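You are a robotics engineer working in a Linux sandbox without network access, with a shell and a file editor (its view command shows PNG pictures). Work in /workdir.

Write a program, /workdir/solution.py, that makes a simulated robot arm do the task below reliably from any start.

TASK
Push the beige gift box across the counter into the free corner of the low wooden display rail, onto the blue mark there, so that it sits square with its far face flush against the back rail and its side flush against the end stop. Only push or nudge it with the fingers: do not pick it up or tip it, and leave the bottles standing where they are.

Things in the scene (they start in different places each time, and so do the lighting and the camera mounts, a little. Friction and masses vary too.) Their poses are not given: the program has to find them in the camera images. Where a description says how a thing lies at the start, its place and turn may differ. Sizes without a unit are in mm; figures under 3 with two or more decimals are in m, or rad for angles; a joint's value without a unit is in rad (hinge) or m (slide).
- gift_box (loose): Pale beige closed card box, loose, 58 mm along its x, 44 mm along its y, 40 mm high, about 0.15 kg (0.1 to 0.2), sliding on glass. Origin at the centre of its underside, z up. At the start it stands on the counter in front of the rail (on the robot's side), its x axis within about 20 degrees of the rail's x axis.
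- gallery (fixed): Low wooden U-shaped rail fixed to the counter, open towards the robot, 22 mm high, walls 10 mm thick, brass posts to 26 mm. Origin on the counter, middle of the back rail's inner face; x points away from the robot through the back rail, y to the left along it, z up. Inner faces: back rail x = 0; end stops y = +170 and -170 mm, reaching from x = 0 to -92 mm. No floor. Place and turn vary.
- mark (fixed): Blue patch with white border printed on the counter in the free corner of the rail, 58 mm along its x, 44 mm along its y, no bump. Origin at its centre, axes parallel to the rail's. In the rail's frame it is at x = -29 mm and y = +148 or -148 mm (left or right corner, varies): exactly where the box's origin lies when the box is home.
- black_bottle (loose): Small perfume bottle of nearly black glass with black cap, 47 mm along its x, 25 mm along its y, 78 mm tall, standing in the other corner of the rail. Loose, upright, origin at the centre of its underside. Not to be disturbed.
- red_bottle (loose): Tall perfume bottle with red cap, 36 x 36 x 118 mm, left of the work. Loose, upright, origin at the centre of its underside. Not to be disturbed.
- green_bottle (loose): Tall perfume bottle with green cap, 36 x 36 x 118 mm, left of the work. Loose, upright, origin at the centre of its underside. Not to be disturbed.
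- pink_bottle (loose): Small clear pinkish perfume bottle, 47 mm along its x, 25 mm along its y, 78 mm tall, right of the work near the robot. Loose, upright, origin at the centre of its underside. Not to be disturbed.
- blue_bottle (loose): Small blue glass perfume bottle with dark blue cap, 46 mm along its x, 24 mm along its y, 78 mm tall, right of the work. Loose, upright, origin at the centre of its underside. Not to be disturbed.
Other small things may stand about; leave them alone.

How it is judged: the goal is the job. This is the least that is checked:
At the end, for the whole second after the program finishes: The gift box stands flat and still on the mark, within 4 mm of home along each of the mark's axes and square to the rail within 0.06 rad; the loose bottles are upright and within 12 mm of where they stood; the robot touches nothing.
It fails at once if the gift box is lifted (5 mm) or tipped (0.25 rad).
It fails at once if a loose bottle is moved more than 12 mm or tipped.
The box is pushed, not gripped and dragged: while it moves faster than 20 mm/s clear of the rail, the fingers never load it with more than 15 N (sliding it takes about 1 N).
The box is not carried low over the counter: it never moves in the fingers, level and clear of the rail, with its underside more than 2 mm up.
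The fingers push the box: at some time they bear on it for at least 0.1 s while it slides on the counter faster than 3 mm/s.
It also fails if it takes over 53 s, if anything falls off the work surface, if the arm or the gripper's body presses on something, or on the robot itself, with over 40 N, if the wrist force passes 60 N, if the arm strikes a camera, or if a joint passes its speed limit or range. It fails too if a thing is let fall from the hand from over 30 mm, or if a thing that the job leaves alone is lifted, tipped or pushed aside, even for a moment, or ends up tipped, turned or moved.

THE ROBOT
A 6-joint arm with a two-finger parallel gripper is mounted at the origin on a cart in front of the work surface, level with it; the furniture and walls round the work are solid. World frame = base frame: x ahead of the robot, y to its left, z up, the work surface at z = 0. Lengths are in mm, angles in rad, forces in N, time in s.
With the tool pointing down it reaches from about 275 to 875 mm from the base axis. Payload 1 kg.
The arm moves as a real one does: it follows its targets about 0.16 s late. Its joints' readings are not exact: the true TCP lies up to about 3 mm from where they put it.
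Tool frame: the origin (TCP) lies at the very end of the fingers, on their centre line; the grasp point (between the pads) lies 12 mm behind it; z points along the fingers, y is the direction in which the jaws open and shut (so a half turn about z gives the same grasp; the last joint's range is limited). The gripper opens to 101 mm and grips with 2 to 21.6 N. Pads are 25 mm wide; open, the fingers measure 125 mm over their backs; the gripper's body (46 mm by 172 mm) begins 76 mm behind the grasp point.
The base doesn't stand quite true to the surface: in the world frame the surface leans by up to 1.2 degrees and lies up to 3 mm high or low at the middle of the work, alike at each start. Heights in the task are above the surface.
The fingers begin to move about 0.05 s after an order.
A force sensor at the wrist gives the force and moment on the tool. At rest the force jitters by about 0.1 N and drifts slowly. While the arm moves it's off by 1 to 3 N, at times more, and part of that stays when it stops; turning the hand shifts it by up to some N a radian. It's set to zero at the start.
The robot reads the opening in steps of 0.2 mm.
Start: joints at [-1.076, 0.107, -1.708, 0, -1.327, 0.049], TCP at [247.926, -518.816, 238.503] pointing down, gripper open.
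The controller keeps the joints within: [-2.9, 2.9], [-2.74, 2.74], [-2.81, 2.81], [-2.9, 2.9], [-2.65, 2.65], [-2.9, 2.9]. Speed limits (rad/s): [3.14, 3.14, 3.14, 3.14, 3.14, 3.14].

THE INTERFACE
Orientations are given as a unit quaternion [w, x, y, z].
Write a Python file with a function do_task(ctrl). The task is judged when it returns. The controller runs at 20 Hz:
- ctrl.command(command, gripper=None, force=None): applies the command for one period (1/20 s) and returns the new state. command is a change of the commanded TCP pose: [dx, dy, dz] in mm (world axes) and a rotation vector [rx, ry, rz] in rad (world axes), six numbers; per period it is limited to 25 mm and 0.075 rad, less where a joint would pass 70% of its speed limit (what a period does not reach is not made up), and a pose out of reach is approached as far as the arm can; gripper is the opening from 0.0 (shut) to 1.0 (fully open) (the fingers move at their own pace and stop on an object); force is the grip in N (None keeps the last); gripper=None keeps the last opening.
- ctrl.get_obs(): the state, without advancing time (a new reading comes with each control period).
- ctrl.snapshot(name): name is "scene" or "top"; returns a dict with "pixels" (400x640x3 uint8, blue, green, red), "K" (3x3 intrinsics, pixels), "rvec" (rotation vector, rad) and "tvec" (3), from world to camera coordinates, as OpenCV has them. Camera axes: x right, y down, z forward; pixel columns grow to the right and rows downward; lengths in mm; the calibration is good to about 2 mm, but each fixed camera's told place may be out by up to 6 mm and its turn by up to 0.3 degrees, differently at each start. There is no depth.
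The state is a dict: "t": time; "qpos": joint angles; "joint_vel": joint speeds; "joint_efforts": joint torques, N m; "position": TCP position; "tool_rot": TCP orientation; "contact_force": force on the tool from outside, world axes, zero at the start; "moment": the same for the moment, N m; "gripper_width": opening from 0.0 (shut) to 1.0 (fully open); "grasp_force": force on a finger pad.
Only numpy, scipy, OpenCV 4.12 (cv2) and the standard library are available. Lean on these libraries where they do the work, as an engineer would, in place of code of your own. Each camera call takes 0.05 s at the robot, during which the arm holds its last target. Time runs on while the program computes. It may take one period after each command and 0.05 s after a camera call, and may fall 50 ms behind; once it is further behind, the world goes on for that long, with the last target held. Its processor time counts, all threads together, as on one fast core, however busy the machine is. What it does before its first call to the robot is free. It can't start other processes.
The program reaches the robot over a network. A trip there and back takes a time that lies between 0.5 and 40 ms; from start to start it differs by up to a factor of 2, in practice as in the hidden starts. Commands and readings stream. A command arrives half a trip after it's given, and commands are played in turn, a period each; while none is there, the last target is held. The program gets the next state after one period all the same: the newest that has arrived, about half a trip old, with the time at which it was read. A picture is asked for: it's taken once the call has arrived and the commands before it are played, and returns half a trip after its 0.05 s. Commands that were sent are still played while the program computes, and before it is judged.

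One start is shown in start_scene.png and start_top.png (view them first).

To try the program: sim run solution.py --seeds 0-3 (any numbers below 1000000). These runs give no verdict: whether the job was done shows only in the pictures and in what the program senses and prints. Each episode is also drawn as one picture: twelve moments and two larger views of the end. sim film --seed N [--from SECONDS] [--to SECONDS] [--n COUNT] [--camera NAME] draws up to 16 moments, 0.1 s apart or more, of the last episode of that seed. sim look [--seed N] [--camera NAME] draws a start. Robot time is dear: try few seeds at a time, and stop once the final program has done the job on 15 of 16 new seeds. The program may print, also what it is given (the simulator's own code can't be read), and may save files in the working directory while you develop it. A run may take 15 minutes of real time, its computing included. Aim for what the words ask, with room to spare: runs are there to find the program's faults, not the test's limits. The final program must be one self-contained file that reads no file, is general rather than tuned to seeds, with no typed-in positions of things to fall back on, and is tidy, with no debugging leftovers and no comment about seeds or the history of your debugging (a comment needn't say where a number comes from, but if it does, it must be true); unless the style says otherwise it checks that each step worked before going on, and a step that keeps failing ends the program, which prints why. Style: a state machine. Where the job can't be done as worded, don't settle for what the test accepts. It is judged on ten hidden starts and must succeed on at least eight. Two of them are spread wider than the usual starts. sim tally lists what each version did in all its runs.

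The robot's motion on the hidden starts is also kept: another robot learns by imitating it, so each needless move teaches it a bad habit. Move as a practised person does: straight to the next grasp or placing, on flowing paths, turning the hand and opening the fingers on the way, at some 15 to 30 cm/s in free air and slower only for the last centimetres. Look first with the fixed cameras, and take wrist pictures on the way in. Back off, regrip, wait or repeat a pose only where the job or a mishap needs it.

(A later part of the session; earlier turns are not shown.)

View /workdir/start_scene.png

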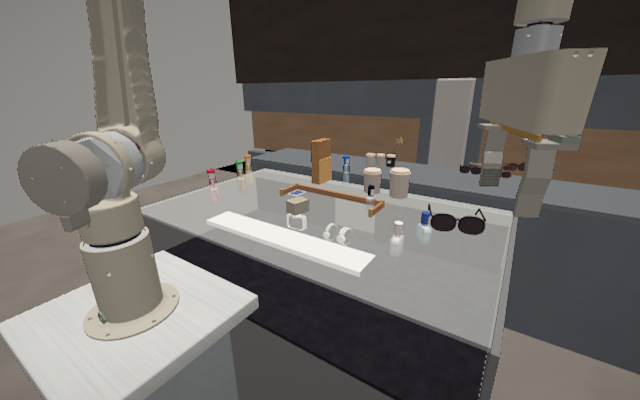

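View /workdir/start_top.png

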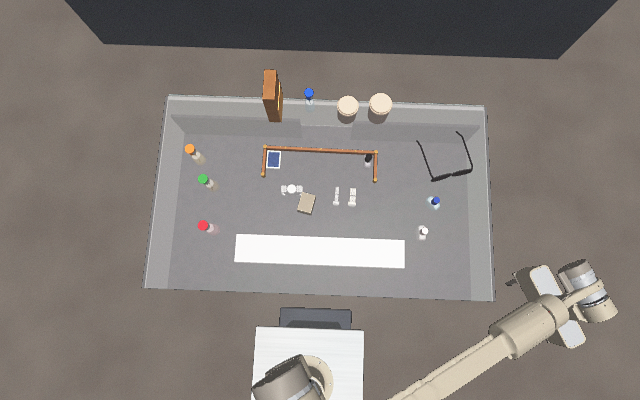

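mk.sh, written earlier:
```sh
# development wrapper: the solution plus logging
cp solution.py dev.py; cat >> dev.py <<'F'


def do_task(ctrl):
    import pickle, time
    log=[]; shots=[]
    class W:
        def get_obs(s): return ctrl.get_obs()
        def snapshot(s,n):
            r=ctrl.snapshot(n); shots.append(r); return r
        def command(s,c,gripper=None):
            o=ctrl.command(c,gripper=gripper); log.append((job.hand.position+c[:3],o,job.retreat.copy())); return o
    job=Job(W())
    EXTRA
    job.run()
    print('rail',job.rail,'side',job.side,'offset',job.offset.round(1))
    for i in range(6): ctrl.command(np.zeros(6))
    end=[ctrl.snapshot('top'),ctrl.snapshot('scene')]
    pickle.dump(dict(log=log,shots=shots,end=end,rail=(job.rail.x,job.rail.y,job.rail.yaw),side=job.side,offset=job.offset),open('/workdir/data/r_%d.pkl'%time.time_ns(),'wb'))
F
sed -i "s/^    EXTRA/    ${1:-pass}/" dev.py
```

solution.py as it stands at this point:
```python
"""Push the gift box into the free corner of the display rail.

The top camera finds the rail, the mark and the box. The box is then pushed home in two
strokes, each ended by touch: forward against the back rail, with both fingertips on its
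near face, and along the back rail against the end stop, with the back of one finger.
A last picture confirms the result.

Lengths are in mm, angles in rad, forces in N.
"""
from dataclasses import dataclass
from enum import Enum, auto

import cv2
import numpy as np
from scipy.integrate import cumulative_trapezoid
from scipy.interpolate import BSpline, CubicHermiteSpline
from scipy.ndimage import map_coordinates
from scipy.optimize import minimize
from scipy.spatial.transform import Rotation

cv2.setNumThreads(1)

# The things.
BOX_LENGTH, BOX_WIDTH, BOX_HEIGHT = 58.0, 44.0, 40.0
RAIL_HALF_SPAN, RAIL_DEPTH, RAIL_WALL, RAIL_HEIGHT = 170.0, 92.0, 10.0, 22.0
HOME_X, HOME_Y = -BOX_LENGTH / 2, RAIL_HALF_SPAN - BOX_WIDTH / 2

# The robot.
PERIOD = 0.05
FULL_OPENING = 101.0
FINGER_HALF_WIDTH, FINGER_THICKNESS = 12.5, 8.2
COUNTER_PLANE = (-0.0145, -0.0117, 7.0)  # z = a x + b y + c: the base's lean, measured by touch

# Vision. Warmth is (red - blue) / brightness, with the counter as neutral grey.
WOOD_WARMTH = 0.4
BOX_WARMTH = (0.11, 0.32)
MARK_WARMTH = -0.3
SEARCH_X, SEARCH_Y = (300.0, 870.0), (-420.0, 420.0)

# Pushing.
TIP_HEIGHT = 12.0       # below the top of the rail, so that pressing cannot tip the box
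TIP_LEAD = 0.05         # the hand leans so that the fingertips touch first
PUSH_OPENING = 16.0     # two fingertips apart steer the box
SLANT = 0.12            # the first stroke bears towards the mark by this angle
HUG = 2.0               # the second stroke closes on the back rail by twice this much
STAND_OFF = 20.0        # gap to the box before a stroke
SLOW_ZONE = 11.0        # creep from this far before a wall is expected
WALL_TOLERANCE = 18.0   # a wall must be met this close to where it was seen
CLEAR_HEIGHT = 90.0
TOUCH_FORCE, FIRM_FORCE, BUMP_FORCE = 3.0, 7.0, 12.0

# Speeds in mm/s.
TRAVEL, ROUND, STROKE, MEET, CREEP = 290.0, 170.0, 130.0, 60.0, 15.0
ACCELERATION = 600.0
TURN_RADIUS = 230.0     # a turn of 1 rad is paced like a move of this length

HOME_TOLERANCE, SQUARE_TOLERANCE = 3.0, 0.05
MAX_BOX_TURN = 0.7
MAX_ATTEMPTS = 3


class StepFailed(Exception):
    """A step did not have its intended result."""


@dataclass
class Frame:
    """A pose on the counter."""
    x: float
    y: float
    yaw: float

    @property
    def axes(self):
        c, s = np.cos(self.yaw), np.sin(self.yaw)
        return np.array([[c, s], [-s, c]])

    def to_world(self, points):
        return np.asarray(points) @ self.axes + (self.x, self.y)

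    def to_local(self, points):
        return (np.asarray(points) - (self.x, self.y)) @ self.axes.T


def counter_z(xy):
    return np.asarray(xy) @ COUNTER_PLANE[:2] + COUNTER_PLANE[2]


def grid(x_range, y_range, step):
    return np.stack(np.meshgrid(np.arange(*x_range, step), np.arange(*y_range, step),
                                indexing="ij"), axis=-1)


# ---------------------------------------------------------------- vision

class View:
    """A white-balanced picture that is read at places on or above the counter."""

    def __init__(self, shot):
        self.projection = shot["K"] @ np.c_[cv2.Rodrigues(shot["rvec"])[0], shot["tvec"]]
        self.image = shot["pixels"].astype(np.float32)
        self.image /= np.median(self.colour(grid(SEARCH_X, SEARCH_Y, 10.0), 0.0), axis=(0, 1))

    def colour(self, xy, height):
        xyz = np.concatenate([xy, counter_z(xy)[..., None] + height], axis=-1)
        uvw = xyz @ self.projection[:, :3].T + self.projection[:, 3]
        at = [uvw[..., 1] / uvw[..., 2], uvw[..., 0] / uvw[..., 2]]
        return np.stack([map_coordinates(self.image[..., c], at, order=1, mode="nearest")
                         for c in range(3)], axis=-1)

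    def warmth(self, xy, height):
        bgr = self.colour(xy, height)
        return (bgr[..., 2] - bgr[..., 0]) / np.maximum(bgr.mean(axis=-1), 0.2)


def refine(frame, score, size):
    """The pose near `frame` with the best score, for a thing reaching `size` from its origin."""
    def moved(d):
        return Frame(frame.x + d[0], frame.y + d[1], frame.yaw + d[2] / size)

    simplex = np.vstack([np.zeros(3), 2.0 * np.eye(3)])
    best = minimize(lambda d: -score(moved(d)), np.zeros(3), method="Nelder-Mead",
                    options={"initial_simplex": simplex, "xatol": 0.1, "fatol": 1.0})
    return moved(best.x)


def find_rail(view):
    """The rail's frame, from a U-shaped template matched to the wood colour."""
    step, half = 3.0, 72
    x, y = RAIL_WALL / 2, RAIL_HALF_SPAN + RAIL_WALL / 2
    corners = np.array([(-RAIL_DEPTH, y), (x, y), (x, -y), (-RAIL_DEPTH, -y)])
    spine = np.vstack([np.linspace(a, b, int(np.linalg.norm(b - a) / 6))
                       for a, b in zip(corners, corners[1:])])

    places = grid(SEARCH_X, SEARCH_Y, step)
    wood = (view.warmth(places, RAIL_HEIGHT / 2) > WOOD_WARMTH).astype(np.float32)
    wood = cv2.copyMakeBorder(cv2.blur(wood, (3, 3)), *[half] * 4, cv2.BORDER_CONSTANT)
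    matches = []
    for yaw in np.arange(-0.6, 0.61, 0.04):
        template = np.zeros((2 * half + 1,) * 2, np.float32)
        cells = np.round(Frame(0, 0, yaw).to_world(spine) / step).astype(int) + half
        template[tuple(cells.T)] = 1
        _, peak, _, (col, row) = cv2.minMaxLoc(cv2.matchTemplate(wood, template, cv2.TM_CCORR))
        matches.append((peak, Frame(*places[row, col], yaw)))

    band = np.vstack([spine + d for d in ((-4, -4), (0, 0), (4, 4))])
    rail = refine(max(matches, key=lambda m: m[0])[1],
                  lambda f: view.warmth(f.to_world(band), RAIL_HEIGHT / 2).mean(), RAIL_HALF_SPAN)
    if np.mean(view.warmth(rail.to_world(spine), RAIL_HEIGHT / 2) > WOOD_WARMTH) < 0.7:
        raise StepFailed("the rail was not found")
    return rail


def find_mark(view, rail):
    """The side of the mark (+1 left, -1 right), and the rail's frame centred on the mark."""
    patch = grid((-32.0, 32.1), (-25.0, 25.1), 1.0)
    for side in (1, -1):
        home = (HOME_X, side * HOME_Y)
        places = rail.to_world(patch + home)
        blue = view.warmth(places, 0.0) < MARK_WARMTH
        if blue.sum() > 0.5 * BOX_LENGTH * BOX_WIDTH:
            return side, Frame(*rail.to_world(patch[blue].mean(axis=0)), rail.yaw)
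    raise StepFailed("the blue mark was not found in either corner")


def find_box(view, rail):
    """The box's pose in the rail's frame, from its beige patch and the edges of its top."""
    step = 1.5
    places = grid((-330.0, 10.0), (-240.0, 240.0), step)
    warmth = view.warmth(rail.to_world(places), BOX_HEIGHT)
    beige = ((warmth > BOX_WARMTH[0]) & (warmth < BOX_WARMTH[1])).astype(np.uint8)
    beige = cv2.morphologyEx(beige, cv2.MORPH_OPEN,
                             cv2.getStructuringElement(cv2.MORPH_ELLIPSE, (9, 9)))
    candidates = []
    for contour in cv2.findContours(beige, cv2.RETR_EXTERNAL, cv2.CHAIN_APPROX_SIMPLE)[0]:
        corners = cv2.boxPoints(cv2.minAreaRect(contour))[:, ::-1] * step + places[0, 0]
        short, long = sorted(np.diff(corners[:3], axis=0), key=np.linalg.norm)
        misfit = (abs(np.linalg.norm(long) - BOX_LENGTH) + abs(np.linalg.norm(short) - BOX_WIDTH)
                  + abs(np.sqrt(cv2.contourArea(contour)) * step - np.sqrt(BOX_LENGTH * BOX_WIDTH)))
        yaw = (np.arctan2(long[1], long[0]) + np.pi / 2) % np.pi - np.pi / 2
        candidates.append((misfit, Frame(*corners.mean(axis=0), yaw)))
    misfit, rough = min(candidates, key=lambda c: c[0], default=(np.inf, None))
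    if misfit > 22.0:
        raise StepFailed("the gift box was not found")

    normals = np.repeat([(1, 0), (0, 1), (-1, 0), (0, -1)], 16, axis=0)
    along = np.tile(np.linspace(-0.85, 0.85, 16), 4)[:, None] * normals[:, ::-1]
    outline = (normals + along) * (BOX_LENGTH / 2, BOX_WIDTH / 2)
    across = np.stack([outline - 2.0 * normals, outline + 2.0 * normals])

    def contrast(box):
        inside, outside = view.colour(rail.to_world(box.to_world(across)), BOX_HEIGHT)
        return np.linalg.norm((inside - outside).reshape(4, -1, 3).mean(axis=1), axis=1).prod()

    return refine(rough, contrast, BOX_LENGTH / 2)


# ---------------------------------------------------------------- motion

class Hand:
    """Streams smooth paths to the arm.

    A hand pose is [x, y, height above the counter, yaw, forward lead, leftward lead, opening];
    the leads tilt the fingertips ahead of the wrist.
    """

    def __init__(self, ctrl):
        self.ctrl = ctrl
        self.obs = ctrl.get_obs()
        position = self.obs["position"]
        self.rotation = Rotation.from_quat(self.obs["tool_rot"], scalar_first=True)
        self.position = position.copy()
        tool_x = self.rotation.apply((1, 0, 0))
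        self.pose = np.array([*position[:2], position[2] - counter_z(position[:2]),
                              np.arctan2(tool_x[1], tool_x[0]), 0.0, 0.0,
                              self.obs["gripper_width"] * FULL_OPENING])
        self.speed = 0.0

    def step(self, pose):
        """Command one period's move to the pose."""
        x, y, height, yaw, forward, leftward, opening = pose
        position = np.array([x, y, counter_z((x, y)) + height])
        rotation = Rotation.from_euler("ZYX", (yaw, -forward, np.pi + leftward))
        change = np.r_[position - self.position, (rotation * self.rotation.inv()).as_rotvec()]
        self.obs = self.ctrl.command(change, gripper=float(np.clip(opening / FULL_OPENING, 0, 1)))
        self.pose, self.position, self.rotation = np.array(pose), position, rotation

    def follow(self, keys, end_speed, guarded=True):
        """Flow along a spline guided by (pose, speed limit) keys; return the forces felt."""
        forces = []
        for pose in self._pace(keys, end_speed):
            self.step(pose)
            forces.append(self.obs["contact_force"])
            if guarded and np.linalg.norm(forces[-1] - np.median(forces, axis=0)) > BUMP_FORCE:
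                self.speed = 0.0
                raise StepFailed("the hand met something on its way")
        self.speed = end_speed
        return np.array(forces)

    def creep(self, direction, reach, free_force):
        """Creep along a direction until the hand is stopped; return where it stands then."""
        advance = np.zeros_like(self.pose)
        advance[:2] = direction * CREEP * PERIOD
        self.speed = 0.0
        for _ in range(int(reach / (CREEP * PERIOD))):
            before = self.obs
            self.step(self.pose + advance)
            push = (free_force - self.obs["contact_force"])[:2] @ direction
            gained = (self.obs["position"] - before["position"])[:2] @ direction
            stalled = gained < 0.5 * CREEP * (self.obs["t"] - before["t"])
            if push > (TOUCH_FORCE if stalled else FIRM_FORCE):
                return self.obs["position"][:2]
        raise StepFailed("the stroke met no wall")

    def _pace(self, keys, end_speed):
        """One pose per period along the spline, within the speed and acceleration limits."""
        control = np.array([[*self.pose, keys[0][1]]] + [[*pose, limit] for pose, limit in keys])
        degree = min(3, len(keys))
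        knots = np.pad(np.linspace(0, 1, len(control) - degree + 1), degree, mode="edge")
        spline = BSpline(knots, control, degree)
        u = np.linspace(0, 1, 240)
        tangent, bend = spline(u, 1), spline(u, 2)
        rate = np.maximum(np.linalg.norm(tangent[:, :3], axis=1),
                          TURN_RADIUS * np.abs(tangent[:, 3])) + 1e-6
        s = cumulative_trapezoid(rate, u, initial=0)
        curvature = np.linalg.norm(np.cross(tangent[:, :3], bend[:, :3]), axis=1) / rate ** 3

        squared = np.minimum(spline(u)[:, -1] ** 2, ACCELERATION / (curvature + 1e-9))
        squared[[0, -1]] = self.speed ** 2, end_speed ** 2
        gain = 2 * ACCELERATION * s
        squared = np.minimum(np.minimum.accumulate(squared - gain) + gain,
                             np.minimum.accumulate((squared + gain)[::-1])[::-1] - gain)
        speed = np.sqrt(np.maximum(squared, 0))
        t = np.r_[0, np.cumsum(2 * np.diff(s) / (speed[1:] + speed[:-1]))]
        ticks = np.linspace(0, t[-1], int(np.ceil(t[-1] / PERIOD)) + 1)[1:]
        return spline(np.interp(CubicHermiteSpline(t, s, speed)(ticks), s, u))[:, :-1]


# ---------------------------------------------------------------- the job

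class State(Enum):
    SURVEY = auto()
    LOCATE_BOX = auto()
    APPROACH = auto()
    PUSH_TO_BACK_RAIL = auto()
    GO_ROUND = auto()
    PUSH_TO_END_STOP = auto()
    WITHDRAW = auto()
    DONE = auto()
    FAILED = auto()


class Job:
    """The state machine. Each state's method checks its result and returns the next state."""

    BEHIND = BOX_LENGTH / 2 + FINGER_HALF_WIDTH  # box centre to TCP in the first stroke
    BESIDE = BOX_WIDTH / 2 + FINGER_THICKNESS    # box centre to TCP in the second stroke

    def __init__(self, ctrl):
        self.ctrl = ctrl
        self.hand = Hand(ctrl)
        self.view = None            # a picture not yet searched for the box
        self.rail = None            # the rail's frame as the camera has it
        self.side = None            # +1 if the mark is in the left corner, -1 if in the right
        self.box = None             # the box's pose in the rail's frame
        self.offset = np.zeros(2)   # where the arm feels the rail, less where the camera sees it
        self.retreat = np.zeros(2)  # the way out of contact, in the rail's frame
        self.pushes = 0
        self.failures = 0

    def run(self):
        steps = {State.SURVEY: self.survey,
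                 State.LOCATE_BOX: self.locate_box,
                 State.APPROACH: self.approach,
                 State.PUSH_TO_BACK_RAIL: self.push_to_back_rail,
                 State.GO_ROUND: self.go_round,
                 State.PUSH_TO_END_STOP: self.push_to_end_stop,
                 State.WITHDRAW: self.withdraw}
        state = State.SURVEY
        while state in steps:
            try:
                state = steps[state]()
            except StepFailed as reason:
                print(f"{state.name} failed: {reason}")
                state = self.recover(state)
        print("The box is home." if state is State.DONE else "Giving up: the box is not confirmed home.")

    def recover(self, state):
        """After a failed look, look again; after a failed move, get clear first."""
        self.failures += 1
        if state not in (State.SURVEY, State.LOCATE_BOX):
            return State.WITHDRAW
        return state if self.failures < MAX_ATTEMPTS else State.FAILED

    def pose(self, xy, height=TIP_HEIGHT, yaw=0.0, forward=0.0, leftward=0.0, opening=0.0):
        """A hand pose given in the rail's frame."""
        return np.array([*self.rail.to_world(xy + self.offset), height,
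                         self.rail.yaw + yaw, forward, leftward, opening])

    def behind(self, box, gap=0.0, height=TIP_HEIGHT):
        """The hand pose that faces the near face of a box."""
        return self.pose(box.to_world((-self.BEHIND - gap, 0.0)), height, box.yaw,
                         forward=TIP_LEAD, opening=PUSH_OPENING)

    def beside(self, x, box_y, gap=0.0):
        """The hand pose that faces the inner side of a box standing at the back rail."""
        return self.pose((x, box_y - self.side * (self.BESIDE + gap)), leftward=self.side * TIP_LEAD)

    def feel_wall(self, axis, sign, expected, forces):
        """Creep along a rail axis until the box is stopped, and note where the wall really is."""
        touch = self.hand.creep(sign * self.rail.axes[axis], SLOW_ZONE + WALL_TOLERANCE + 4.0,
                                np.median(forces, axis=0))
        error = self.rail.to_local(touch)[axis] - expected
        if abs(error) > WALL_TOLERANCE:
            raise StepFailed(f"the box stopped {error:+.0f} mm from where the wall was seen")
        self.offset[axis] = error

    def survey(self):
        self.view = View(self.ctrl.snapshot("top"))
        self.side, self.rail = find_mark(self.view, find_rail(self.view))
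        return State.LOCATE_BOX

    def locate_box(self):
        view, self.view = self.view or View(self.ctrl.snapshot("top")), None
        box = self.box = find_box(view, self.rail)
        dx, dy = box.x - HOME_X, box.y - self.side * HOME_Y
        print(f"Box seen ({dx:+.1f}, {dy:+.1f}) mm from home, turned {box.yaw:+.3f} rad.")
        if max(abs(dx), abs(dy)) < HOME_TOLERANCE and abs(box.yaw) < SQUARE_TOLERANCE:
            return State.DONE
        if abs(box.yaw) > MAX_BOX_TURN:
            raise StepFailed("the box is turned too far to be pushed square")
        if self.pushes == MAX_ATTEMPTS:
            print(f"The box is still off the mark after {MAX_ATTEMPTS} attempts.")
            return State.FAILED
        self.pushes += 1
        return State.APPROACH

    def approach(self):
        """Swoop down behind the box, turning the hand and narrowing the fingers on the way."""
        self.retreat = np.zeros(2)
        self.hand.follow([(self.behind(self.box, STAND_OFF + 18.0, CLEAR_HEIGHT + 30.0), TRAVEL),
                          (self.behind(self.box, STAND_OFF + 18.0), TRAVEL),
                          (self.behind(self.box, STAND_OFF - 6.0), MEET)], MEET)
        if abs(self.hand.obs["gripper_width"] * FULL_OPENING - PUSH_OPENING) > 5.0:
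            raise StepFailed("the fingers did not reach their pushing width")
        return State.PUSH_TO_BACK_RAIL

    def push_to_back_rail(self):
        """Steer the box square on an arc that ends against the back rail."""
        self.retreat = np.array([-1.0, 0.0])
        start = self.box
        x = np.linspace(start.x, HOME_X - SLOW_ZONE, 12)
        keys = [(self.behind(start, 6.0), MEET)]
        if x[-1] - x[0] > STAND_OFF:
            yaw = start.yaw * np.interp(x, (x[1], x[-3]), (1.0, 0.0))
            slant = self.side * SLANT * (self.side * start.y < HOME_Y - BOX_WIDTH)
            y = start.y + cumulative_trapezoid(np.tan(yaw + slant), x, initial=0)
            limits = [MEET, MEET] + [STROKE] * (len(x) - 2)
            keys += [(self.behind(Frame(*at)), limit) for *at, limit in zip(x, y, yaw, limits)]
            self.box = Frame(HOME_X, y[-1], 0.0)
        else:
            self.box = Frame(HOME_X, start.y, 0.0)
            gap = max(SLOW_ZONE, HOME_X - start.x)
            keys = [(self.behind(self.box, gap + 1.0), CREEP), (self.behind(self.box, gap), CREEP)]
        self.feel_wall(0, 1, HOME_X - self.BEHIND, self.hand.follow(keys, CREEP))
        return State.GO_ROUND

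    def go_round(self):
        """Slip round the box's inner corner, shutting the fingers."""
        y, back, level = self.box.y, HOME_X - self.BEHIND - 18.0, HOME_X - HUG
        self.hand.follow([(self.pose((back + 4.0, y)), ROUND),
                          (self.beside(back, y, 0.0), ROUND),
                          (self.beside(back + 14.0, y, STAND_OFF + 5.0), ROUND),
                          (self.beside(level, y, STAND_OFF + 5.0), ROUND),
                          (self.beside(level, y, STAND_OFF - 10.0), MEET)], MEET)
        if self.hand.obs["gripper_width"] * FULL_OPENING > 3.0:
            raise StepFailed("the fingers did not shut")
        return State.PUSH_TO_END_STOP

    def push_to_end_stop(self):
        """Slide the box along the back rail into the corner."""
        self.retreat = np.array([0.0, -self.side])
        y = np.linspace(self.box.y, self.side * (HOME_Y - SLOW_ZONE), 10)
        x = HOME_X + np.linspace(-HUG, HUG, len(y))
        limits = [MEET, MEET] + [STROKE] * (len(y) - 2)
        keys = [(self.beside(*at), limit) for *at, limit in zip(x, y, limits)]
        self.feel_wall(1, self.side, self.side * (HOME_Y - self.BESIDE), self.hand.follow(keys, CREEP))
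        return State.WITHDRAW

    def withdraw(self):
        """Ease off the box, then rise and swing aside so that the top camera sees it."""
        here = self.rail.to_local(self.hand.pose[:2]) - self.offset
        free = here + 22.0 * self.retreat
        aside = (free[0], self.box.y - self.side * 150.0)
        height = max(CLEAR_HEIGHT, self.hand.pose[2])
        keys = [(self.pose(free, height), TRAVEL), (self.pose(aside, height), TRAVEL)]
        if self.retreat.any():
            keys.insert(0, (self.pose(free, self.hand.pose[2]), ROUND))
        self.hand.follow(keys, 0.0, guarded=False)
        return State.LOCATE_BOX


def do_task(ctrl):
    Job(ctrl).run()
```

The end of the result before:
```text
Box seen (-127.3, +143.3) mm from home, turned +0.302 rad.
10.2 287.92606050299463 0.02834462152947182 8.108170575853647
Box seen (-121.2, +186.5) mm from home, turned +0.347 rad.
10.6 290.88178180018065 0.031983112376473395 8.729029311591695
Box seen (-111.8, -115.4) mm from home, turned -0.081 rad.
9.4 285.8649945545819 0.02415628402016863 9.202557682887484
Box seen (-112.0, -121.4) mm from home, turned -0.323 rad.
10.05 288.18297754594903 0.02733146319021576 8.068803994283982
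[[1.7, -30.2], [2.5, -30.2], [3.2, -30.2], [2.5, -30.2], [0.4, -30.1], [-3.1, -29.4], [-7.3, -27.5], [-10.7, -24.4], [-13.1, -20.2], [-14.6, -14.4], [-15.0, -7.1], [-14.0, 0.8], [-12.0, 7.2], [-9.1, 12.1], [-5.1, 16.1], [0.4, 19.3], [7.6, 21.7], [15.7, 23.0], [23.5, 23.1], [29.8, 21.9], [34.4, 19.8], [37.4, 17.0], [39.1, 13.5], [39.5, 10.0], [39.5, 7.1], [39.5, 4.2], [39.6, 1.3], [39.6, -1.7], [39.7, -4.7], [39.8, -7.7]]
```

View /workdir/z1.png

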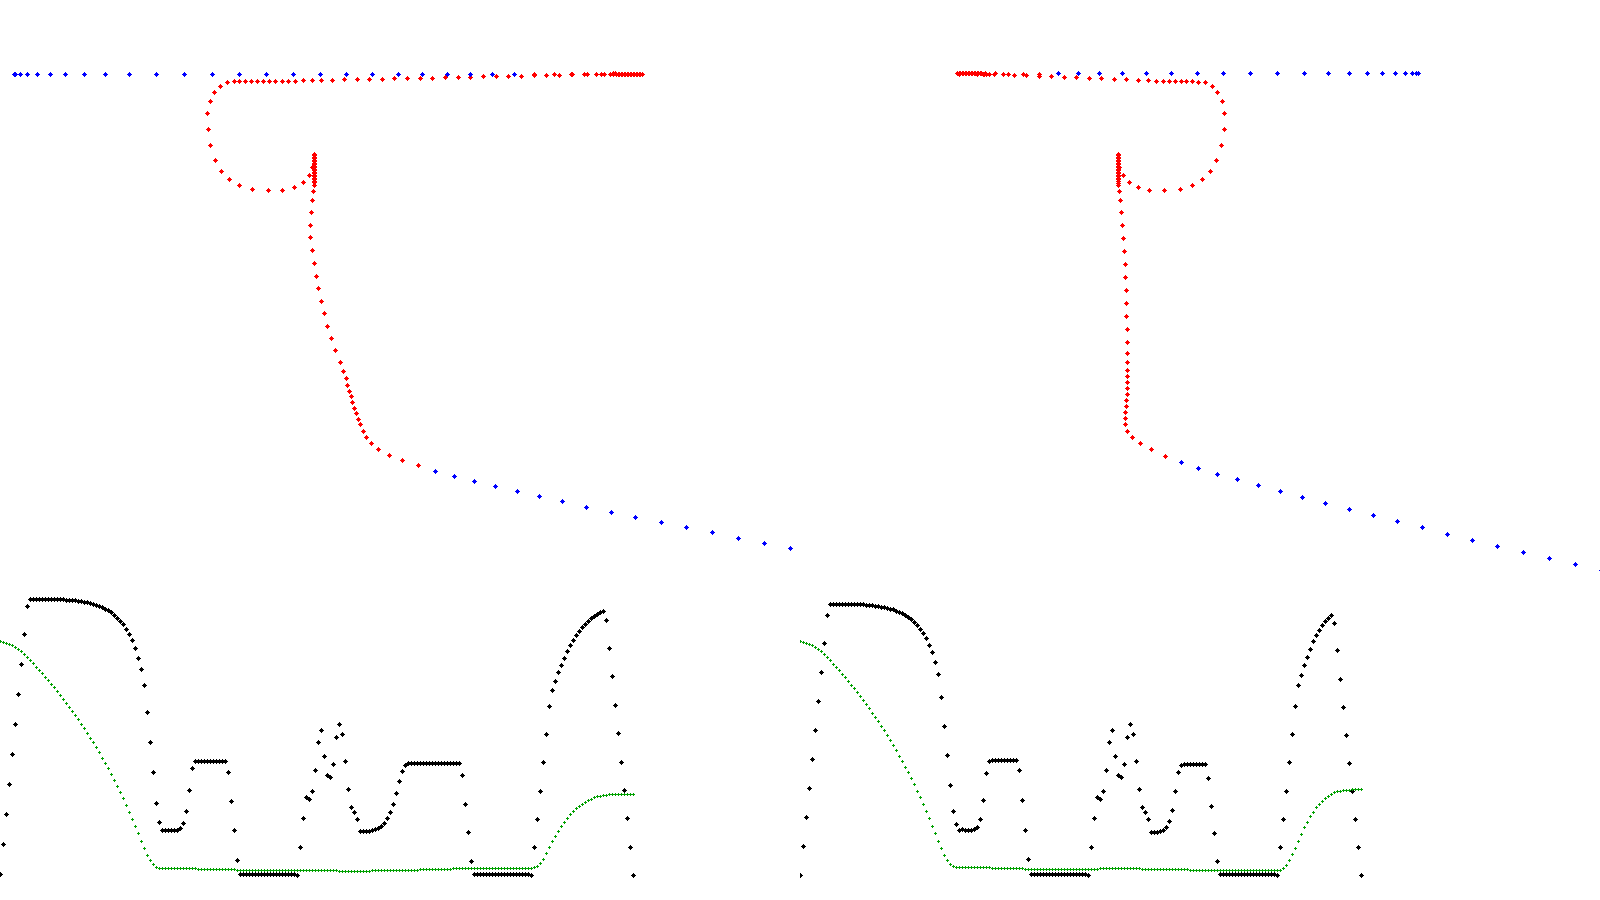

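```bash
cd /workdir; sed -i 's/CLEAR_HEIGHT + 30.0/APPROACH_HEIGHT/; s/^CLEAR_HEIGHT = 90.0/APPROACH_HEIGHT = 170.0  # keeps the way in above the bottles\nCLEAR_HEIGHT = 90.0/' solution.py; sh mk.sh; sim run dev.py --seeds 0,5
cat > rep.py <<'E'
import pickle,glob,sys,cv2,numpy as np, solution as S, vis
n=int(sys.argv[1]); ims=[];ends=[]
np.set_printoptions(suppress=True,linewidth=200,precision=1)
for f in sorted(glob.glob('data/r_*.pkl'))[-n:]:
    d=pickle.load(open(f,'rb')); r=S.Frame(*d['rail']); L=d['log']
    t=np.array([o['t'] for _,o,_ in L]);Q=np.array([o['position'] for _,o,_ in L]);F=np.array([o['contact_force'] for _,o,_ in L]);P=np.array([p for p,_,_ in L])
    Fl=np.c_[F[:,:2]@r.axes.T,F[:,2]]
    v=S.View(d['end'][0]); b=S.find_box(v,r)
    print(f[-10:],'T %.1f'%t[-1],'side',d['side'],'offset',d['offset'],'end',np.array([b.x+29,b.y-148*d['side']]),'%.3f'%b.yaw,'peak',np.abs(Fl).max(0))
    if len(sys.argv)>2:
        for i in range(40,len(t)): print('%.2f'%t[i],r.to_local(P[i,:2]),r.to_local(Q[i,:2]),'%.1f'%(Q[i,2]-S.counter_z(Q[i,:2])),Fl[i],'%.1f'%(L[i][1]['gripper_width']*101))
    im=np.full((260,800,3),255,'u1');cv2.line(im,(0,130),(800,130),(180,)*3)
    for k,c in enumerate([(0,0,255),(0,160,0),(255,0,0)]): cv2.polylines(im,[np.c_[t*60,130-Fl[:,k]*5].astype('i4')],False,c)
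    e=vis.draw(v,r,b,d['side'])[:260]; e=e[:,:260] if d['side']>0 else e[:,-260:]
    c=d['end'][1]; w=r.to_world((-29,148*d['side'])); u=cv2.projectPoints(np.array([[*w,15.]]),c['rvec'],c['tvec'],c['K'],None)[0].ravel()
    sc=cv2.resize(cv2.getRectSubPix(c['pixels'],(52,52),tuple(u)),(260,260),interpolation=cv2.INTER_CUBIC)
    ims.append(np.hstack([im,e,sc])); ends.append(np.hstack([e,sc]))
cv2.imwrite('z1.png',np.vstack(ims))
while len(ends)%4: ends.append(ends[0]*0)
cv2.imwrite('z2.png',np.vstack([np.hstack(ends[i:i+4]) for i in range(0,len(ends),4)]))
E
python3 rep.py 2; ls pics
```

View /workdir/z1.png

```text
seed 0: ran (12.2 s)
  peaks (forces smoothed over 0.04 s; joint_speed as a share of its limit): {'wrist_N': 7.57, 'joint_speed': 0.2}
  printed:
    Box seen (-159.6, +167.0) mm from home, turned +0.259 rad.
    Box seen (-0.1, +0.6) mm from home, turned +0.010 rad.
    The box is home.
    rail Frame(x=np.float64(693.5773441425528), y=np.float64(-67.16345654894184), yaw=np.float64(-0.19941622056558936)) side -1 offset [-6.7  0. ]
seed 5: ran (11.39 s)
  peaks (forces smoothed over 0.04 s; joint_speed as a share of its limit): {'wrist_N': 7.32, 'joint_speed': 0.21}
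  printed:
    Box seen (-111.8, -115.4) mm from home, turned -0.081 rad.
    Box seen (-0.1, +0.3) mm from home, turned -0.010 rad.
    The box is home.
    rail Frame(x=np.float64(636.1120727189423), y=np.float64(-54.01236305928205), yaw=np.float64(-0.08947983402592763)) side 1 offset [-2.  -0.5]
seed 0 drawn, picture: /workdir/pics/film_15_0.png
seed 5 drawn, picture: /workdir/pics/film_15_5.png
2 run
987717.pkl T 9.6 side 1 offset [-2.  -0.5] end [-0.1  0.3] -0.012 peak [6.7 6.5 5.4]
236451.pkl T 10.4 side -1 offset [-6.7  0. ] end [-0.1  0.6] 0.008 peak [8.8 4.9 5. ]
film_13_0.png
film_15_0.png
film_15_5.png
look_1.png
look_3.png
```

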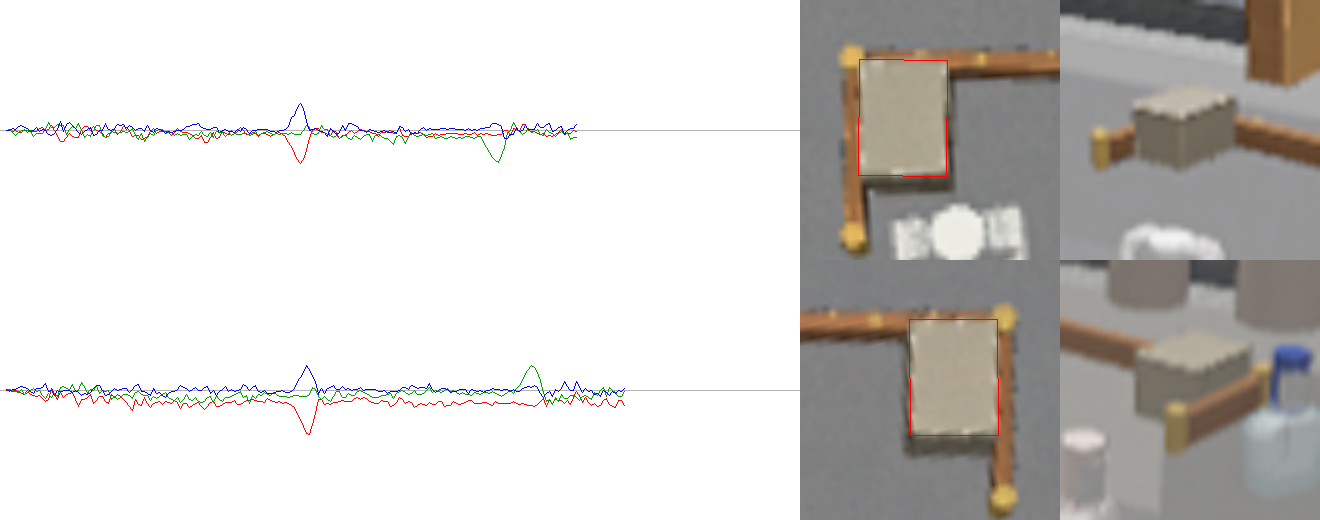

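View /workdir/pics/film_15_0.png

```bash
cd /workdir; python3 rep.py 1 v; sim film --seed 5 --from 2.6 --to 8.8 --n 16 --camera scene
```

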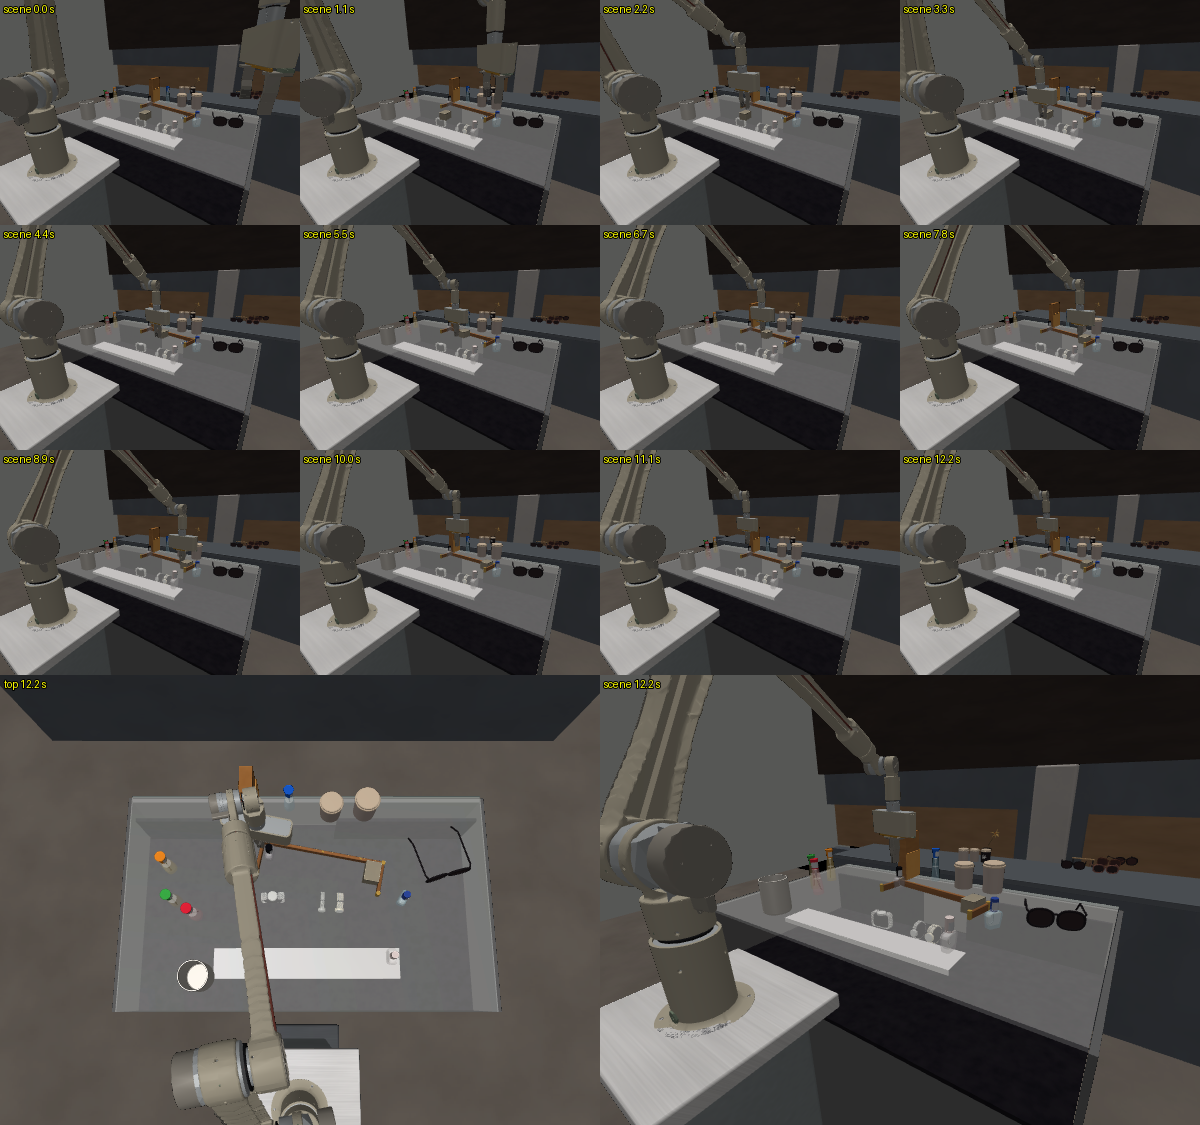

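```text
236451.pkl T 10.4 side -1 offset [-6.7  0. ] end [-0.1  0.6] 0.008 peak [8.8 4.9 5. ]
2.11 [-270.4  -54.9] [-275.3  -90. ] 116.5 [-2.4 -0.9  0.4] 27.4
2.16 [-268.4  -45.3] [-273.2  -79. ] 109.7 [-3.2 -1.1 -0.5] 25.8
2.21 [-266.3  -36.4] [-271.1  -68.3] 102.6 [-4.  -1.7  0.2] 24.4
2.26 [-264.3  -28.3] [-269.   -58.1] 95.2 [-1.8 -0.5  0.9] 22.7
2.31 [-262.2  -20.9] [-266.9  -48.4] 87.5 [-2.9 -0.3  1.1] 21.5
2.36 [-260.   -14.4] [-264.9  -39.4] 79.6 [-3.  -0.9 -0.3] 20.2
2.41 [-257.8   -8.9] [-262.9  -31.1] 71.3 [-1.4 -1.1 -0.2] 19.1
2.46 [-255.5   -4.4] [-261.6  -23.7] 62.6 [-2.7 -1.2 -0.6] 18.2
2.51 [-253.1   -0.9] [-260.1  -17.2] 53.8 [-3.5 -2.2 -1.1] 17.5
2.56 [-250.5    1.4] [-258.1  -11.5] 45.6 [-2.7 -1.3  0.3] 16.8
2.61 [-247.8    3. ] [-255.9   -6.8] 37.9 [-2.5 -1.6 -0.8] 16.4
2.66 [-245.    4.] [-253.6   -3.1] 31.0 [-2.4 -1.2 -0.5] 16.2
2.71 [-242.3    4.8] [-251.5   -0.4] 25.0 [-2.9 -0.9 -1.1] 16.1
2.76 [-239.5    5.5] [-249.3    1.5] 20.3 [-2.2 -0.5 -1.4] 16.1
2.81 [-236.6    6.3] [-246.7    2.9] 17.3 [-2.6 -1.5 -0.8] 16.1
2.86 [-233.8    7. ] [-243.5    4.1] 15.6 [-2.6 -1.9 -0.2] 16.1
2.91 [-230.9    7.7] [-240.1    5. ] 14.8 [-2.1 -2.1 -0.4] 16.1
2.96 [-228.     8.3] [-236.9    5.8] 14.3 [-2.6 -1.5  0.1] 16.1
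3.01 [-225.1    8.8] [-234.3    6.4] 13.9 [-3.8 -2.5  0.9] 16.1
3.06 [-222.2    9.2] [-231.6    7. ] 13.4 [-2.6 -1.8  0.4] 16.1
3.11 [-219.2    9.7] [-228.9    7.7] 13.0 [-2.6 -0.9  0.2] 16.1
3.16 [-216.    10.3] [-226.     8.3] 12.8 [-3.4 -2.  -0.3] 16.1
3.21 [-212.3   11. ] [-222.8    9. ] 12.7 [-3.1 -2.1  0.1] 16.1
3.26 [-208.1   11.8] [-219.8    9.6] 12.5 [-2.7 -1.5  0.5] 16.1
3.31 [-203.    12.9] [-216.7   10.1] 12.4 [-2.6 -2.2 -0. ] 16.1
3.36 [-197.1   14.1] [-213.1   10.7] 12.2 [-3.3 -2.5 -0. ] 16.1
3.41 [-190.9   15.3] [-208.9   11.6] 12.0 [-4.  -2.3  0.6] 16.1
3.46 [-184.6   16.4] [-203.8   12.5] 12.0 [-3.3 -1.5  0.6] 16.1
3.51 [-178.3   17.4] [-198.1   13.6] 12.0 [-2.5 -1.2 -0.6] 16.1
3.56 [-172.    18.2] [-192.1   14.6] 12.0 [-2.3 -2.5 -0.1] 16.1
3.61 [-165.7   19. ] [-186.    15.7] 12.0 [-3.3 -1.2 -1. ] 16.1
3.66 [-159.4   19.7] [-179.8   16.6] 11.9 [-3.4 -1.9 -0.3] 16.1
3.71 [-153.    20.3] [-173.6   17.5] 11.8 [-2.8 -2.2  0.2] 16.1
3.76 [-146.7   20.8] [-167.4   18.3] 11.6 [-2.5 -1.5  0.7] 16.1
3.81 [-140.3   21.2] [-161.2   19. ] 11.5 [-2.5 -1.5 -0.3] 16.1
3.86 [-134.    21.6] [-154.9   19.6] 11.3 [-2.6 -1.2  0.1] 16.1
3.91 [-127.6   21.8] [-148.6   20.2] 11.2 [-2.2 -0.9 -0.3] 16.1
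3.96 [-121.2   21.9] [-142.4   20.6] 11.1 [-3.  -0.8 -0. ] 16.1
4.01 [-114.9   21.8] [-136.    20.9] 10.9 [-2.9 -0.4  0.1] 16.1
4.06 [-108.5   21.6] [-129.8   21.2] 10.8 [-2.5 -1.4  1.2] 16.1
4.11 [-102.2   21. ] [-123.5   21.3] 10.6 [-2.2 -1.1  0.6] 16.1
4.16 [-95.9  20.3] [-117.2   21.2] 10.5 [-2.2 -2.7 -0.1] 16.1
4.21 [-90.1  19.6] [-110.9   21. ] 10.3 [-2.  -1.2  0.6] 16.1
4.26 [-85.8  19.1] [-104.6   20.5] 10.2 [-2.1 -1.7  0.8] 16.1
4.31 [-83.   18.8] [-98.5  19.9] 10.1 [-2.2 -0.9 -0.3] 16.1
4.36 [-81.5  18.6] [-93.2  19.3] 10.0 [-2.2 -1.  -0.4] 16.1
4.41 [-80.7  18.6] [-89.   18.7] 10.0 [-2.5 -0.5 -0. ] 16.1
4.46 [-80.   18.6] [-86.2  18.3] 10.1 [-1.7 -0.8 -0.6] 16.1
4.51 [-79.2  18.6] [-84.4  18. ] 10.2 [-2.1 -1.2 -0.6] 16.1
4.56 [-78.5  18.6] [-83.1  18. ] 10.4 [-2.2 -0.5 -0.6] 16.1
4.61 [-77.7  18.6] [-81.9  18. ] 10.8 [-2.6 -0.9 -0.3] 16.1
4.66 [-77.   18.6] [-80.7  18. ] 11.2 [-2.3 -1.3 -0.3] 16.1
4.71 [-76.2  18.6] [-79.7  18. ] 11.6 [-2.6 -1.4 -0.1] 16.1
4.76 [-75.5  18.6] [-78.7  18.1] 11.8 [-2.6 -1.3 -0.5] 16.1
4.81 [-74.7  18.6] [-77.8  18.1] 12.0 [-2.7 -1.5 -0.5] 16.1
4.86 [-74.   18.6] [-77.4  18. ] 12.0 [-3.1 -1.3 -0.3] 16.1
4.91 [-73.2  18.6] [-77.3  18. ] 12.0 [-3.5 -1.2  0.4] 16.1
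4.96 [-72.5  18.6] [-77.3  18. ] 12.0 [-4.9 -1.   1.7] 16.1
5.01 [-71.7  18.6] [-77.2  17.9] 12.0 [-5.9 -1.3  2.6] 16.1
5.06 [-72.5  18.6] [-77.2  17.9] 12.0 [-7.4 -1.3  3.5] 16.1
5.11 [-74.7  18.7] [-77.2  17.9] 11.9 [-8.7 -1.3  5. ] 15.7
5.16 [-78.4  19.3] [-77.1  18.4] 11.9 [-8.8 -0.8  4.1] 14.4
5.21 [-83.  21.] [-77.2  19.3] 11.9 [-6.9  0.5  2.9] 12.5
5.26 [-86.9  23.9] [-77.2  19.8] 11.8 [-4.8  0.2  1.6] 9.4
5.31 [-89.7  27.8] [-77.4  19.6] 11.9 [-2.  -1.4 -0.9] 6.3
5.36 [-91.6  33.1] [-79.2  20. ] 12.7 [-1.9 -1.8  0.4] 3.6
5.41 [-92.2  40. ] [-82.3  22.8] 13.3 [-2.9 -1.2 -0.6] 1.8
5.46 [-91.5  48.1] [-85.2  27.5] 13.2 [-2.6 -1.8  0.3] 0.7
5.51 [-89.7  54.9] [-88.2  32.7] 12.8 [-2.8 -2.4  0.5] 0.5
5.56 [-86.9  60.2] [-90.  39.] 12.2 [-2.6 -1.3  0.8] 0.5
5.61 [-83.   64.3] [-89.7  46.2] 11.9 [-2.5 -0.3  0.1] 0.5
5.66 [-77.7  67.7] [-88.6  52.7] 12.1 [-2.4 -0.2  0.1] 0.5
5.71 [-70.6  70.2] [-85.9  57.9] 12.3 [-2.1 -1.5  0.6] 0.5
5.76 [-62.3  71.8] [-82.   62.3] 12.3 [-2.4 -1.4  0.2] 0.5
5.81 [-54.3  71.9] [-77.   65.8] 12.2 [-2.2 -0.7  0.2] 0.5
5.86 [-47.8  70.8] [-70.5  68.5] 12.0 [-2.4 -1.1 -0.1] 0.5
5.91 [-43.   68.7] [-63.3  70.1] 11.8 [-1.7 -1.1  0.1] 0.5
5.96 [-39.9  65.9] [-56.4  70.8] 11.7 [-1.4 -0.3  0.1] 0.5
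6.01 [-38.2  62.4] [-50.5  70.4] 11.6 [-1.8 -0.   0.4] 0.5
6.06 [-37.7  58.8] [-45.9  68.7] 11.4 [-1.4 -0.4 -0.1] 0.5
6.11 [-37.7  55.8] [-42.8  65.9] 11.2 [-1.7 -0.7  0.2] 0.5
6.16 [-37.7  52.9] [-40.9  62.4] 11.2 [-2.3 -1.1  0.1] 0.5
6.21 [-37.7  49.9] [-39.8  59. ] 11.3 [-2.4 -1.6  0. ] 0.5
6.26 [-37.6  46.9] [-39.2  56. ] 11.5 [-2.8 -1.6  0.1] 0.5
6.31 [-37.6  43.8] [-38.5  53.1] 11.6 [-2.7 -1.5 -0.4] 0.5
6.36 [-37.5  40.7] [-38.   50.1] 11.8 [-2.1 -1.2 -0.3] 0.5
6.41 [-37.4  37.5] [-37.7  47. ] 12.1 [-2.3 -1.1 -0.2] 0.5
6.46 [-37.3  34.2] [-37.5  44.2] 12.3 [-2.3 -0.9 -0.7] 0.5
6.51 [-37.3  30.6] [-37.5  41.4] 12.3 [-3.3 -0.8 -0.4] 0.5
6.56 [-37.2  26.6] [-37.4  38.1] 12.3 [-3.  -1.6 -0.3] 0.5
6.61 [-37.  22.] [-37.4  34.5] 12.4 [-2.5 -0.7 -0.4] 0.5
6.66 [-36.9  16.8] [-37.4  30.8] 12.4 [-1.6 -0.3 -0.1] 0.5
6.71 [-36.7  10.9] [-37.4  26.8] 12.3 [-1.9 -0.2  0.4] 0.5
6.76 [-36.6   4.6] [-37.4  22.3] 12.3 [-2.6 -0.6  0.5] 0.5
6.81 [-36.4  -1.8] [-37.3  17.1] 12.3 [-2.2 -0.9  0. ] 0.5
6.86 [-36.3  -8.2] [-37.2  11.3] 12.3 [-2.4 -0.6  0.8] 0.5
6.91 [-36.1 -14.7] [-37.    5.1] 12.2 [-3.4 -0.2  0.6] 0.5
6.96 [-35.9 -21.1] [-36.9  -1.3] 12.2 [-3.  -0.8  0.3] 0.5
7.01 [-35.8 -27.6] [-36.7  -7.7] 12.2 [-2.7 -0.9  0.5] 0.5
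7.06 [-35.6 -34. ] [-36.5 -14.1] 12.1 [-2.8 -0.7  0.4] 0.5
7.11 [-35.4 -40.5] [-36.3 -20.6] 12.1 [-3.1 -0.   0.4] 0.5
7.16 [-35.3 -46.9] [-36.1 -27. ] 12.1 [-2.5  0.6  1.2] 0.5
7.21 [-35.1 -53.4] [-36.  -33.4] 12.1 [-3.  -0.5  0.2] 0.5
7.26 [-34.9 -59.8] [-35.8 -39.8] 12.1 [-3.  -0.2 -0.4] 0.5
7.31 [-34.8 -66.3] [-35.6 -46.2] 12.1 [-2.4 -0.3 -0.1] 0.5
7.36 [-34.6 -72.7] [-35.4 -52.6] 12.1 [-2.2 -0.6  0.2] 0.5
7.41 [-34.4 -79.1] [-35.2 -59. ] 12.1 [-3.3 -0.1  0.2] 0.5
7.46 [-34.3 -85.6] [-35.  -65.5] 12.1 [-3.1  0.2  0.1] 0.5
7.51 [-34.1 -92. ] [-34.9 -71.9] 12.1 [-3.1 -0.2 -0.4] 0.5
7.56 [-34.  -97.9] [-34.7 -78.3] 12.1 [-2.3 -0.2 -0.3] 0.5
7.61 [ -33.8 -102.4] [-34.7 -84.7] 12.1 [-2.8 -0.5 -0.4] 0.5
7.66 [ -33.8 -105.3] [-34.6 -90.9] 12.1 [-2.9 -1.   0.1] 0.5
7.71 [ -33.7 -106.8] [-34.6 -96.6] 12.1 [-2.8 -0.5  0.1] 0.5
7.76 [ -33.7 -107.6] [ -34.6 -101.2] 12.1 [-2.6 -0.9  0.2] 0.5
7.81 [ -33.7 -108.3] [ -34.5 -104.3] 12.1 [-2.  -1.  -0.6] 0.5
7.86 [ -33.7 -109. ] [ -34.5 -106.1] 12.2 [-2.1 -1.   0.1] 0.5
7.91 [ -33.7 -109.8] [ -34.5 -107.2] 12.2 [-2.6 -0.4 -0.1] 0.5
7.96 [ -33.7 -110.5] [ -34.5 -108. ] 12.2 [-2.7 -0.6 -0.2] 0.5
8.01 [ -33.7 -111.3] [ -34.5 -108.8] 12.2 [-2.8 -0.8 -0. ] 0.5
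8.06 [ -33.7 -112. ] [ -34.4 -109.6] 12.2 [-2.5 -0.4 -0.4] 0.5
8.11 [ -33.7 -112.8] [ -34.2 -110.3] 12.2 [-2.4 -0.6 -0.1] 0.5
8.16 [ -33.7 -113.5] [ -34.2 -111.1] 12.2 [-2.8 -0.7 -0.1] 0.5
8.21 [ -33.7 -114.3] [ -34.2 -111.9] 12.2 [-3.1 -0.4  0.3] 0.5
8.26 [ -33.7 -115. ] [ -34.2 -112.7] 12.2 [-2.3 -0.6  0.1] 0.5
8.31 [ -33.7 -115.8] [ -34.1 -113.6] 12.2 [-2.8 -0.8  0. ] 0.5
8.36 [ -33.7 -116.5] [ -34.  -114.4] 12.2 [-2.7 -1.2 -0. ] 0.5
8.41 [ -33.7 -117.3] [ -34.  -115.2] 12.2 [-2.8 -0.8  0. ] 0.5
8.46 [ -33.7 -118. ] [ -34. -116.] 12.2 [-2.8 -0.5  0.1] 0.5
8.51 [ -33.7 -118.8] [ -34.  -116.8] 12.2 [-2.8 -0.1 -0.2] 0.5
8.56 [ -33.7 -119.5] [ -34.  -117.6] 12.2 [-2.4 -0.7  0.1] 0.5
8.61 [ -33.7 -120.3] [ -34.  -117.7] 12.2 [-2.8  0.3 -0.2] 0.5
8.66 [ -33.7 -121. ] [ -34.  -117.7] 12.2 [-2.9  0.9 -0.2] 0.5
8.71 [ -33.7 -121.8] [ -34.  -117.7] 12.2 [-2.8  2.   0.3] 0.5
8.76 [ -33.7 -122.5] [ -34.  -117.8] 12.2 [-2.9  3.2  0.5] 0.5
8.81 [ -33.7 -121.8] [ -34.  -117.8] 12.2 [-3.   4.   0.7] 0.5
8.86 [ -33.7 -119.7] [ -34.  -117.8] 12.2 [-3.2  4.9  0.5] 0.5
8.91 [ -33.7 -116.5] [ -34.  -117.8] 12.2 [-3.2  4.5  0.8] 0.5
8.96 [ -33.7 -112.6] [ -34.  -117.7] 12.3 [-2.9  3.6  0.5] 0.5
9.01 [ -33.7 -107.9] [ -34.1 -117.7] 12.3 [-2.2  2.  -0.7] 0.5
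9.06 [ -33.7 -102.3] [ -34.4 -117.5] 13.2 [-1.7 -0.6 -1.6] 0.5
9.11 [-33.7 -95.3] [ -35.8 -116.4] 16.1 [-3.3 -2.2 -0.8] 0.5
9.16 [-33.7 -87.2] [ -35.2 -112.6] 20.9 [-2.1 -1.9 -0.3] 0.5
9.21 [-33.7 -78.3] [ -33.9 -106.1] 27.0 [-2.6 -2.9 -1.4] 0.5
9.26 [-33.7 -68.6] [-33.3 -98.5] 33.7 [-2.  -1.4  0.2] 0.5
9.31 [-33.7 -58.3] [-32.7 -90.5] 40.2 [-2.  -2.3 -0.4] 0.5
9.36 [-33.7 -47.3] [-32.5 -81.5] 46.1 [-2.1 -0.9  0.3] 0.5
9.41 [-33.7 -35.8] [-32.7 -71.5] 51.4 [-2.7 -1.6  1.7] 0.5
9.46 [-33.7 -23.8] [-32.8 -60.7] 56.3 [-2.2 -1.8  0.7] 0.5
9.51 [-33.7 -11.5] [-33.  -49.6] 60.7 [-3.  -1.1 -0.1] 0.5
9.56 [-33.7   1.2] [-33.2 -38.2] 64.8 [-1.6 -1.2 -0.1] 0.5
9.61 [-33.7  14.2] [-33.2 -26.3] 68.7 [-0.4 -1.5  1.8] 0.5
9.66 [-33.7  27.5] [-33.2 -14. ] 72.2 [-1.1 -2.   0.7] 0.5
9.71 [-33.7  40.9] [-33.2  -1.4] 75.3 [-2.6 -1.4 -0.5] 0.5
9.76 [-33.7  54.6] [-33.3  11.5] 78.0 [-1.5 -1.2  0.2] 0.5
9.81 [-33.7  68.4] [-33.5  24.6] 80.6 [-2.6 -1.6 -0.2] 0.5
9.86 [-33.7  82.3] [-33.3  38. ] 83.1 [-3.  -1.8 -0. ] 0.5
9.91 [-33.7  96.3] [-33.   51.7] 85.3 [-2.7 -0.4 -0.8] 0.5
9.96 [-33.7 110. ] [-33.1  65.4] 86.9 [-3.2 -1.1 -0.8] 0.5
10.01 [-33.7 122.3] [-33.3  79.2] 88.0 [-3.2 -0.1 -1.3] 0.5
10.06 [-33.7 133.2] [-33.4  93. ] 88.9 [-2.1  0.6 -0. ] 0.5
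10.11 [-33.7 142.6] [-33.6 106.4] 89.6 [-1.7 -1.2 -0.4] 0.5
10.16 [-33.7 150.5] [-33.8 118.7] 90.2 [-3.   0.5 -1.1] 0.5
10.21 [-33.7 157.1] [-33.9 129.8] 90.6 [-3.3 -0.1 -0.2] 0.5
10.26 [-33.7 162.1] [-34.1 139.5] 90.7 [-3.6 -0.4 -0.7] 0.5
10.31 [-33.7 165.8] [-34.2 147.6] 90.7 [-2.2 -1.3 -0.1] 0.5
10.36 [-33.7 167.9] [-34.3 154.1] 90.5 [-2.  -1.3 -0.2] 0.5
10.41 [-33.7 168.7] [-34.4 159.2] 90.2 [-3.  -0.4  0.2] 0.5
picture: /workdir/pics/part_0_5.png
```

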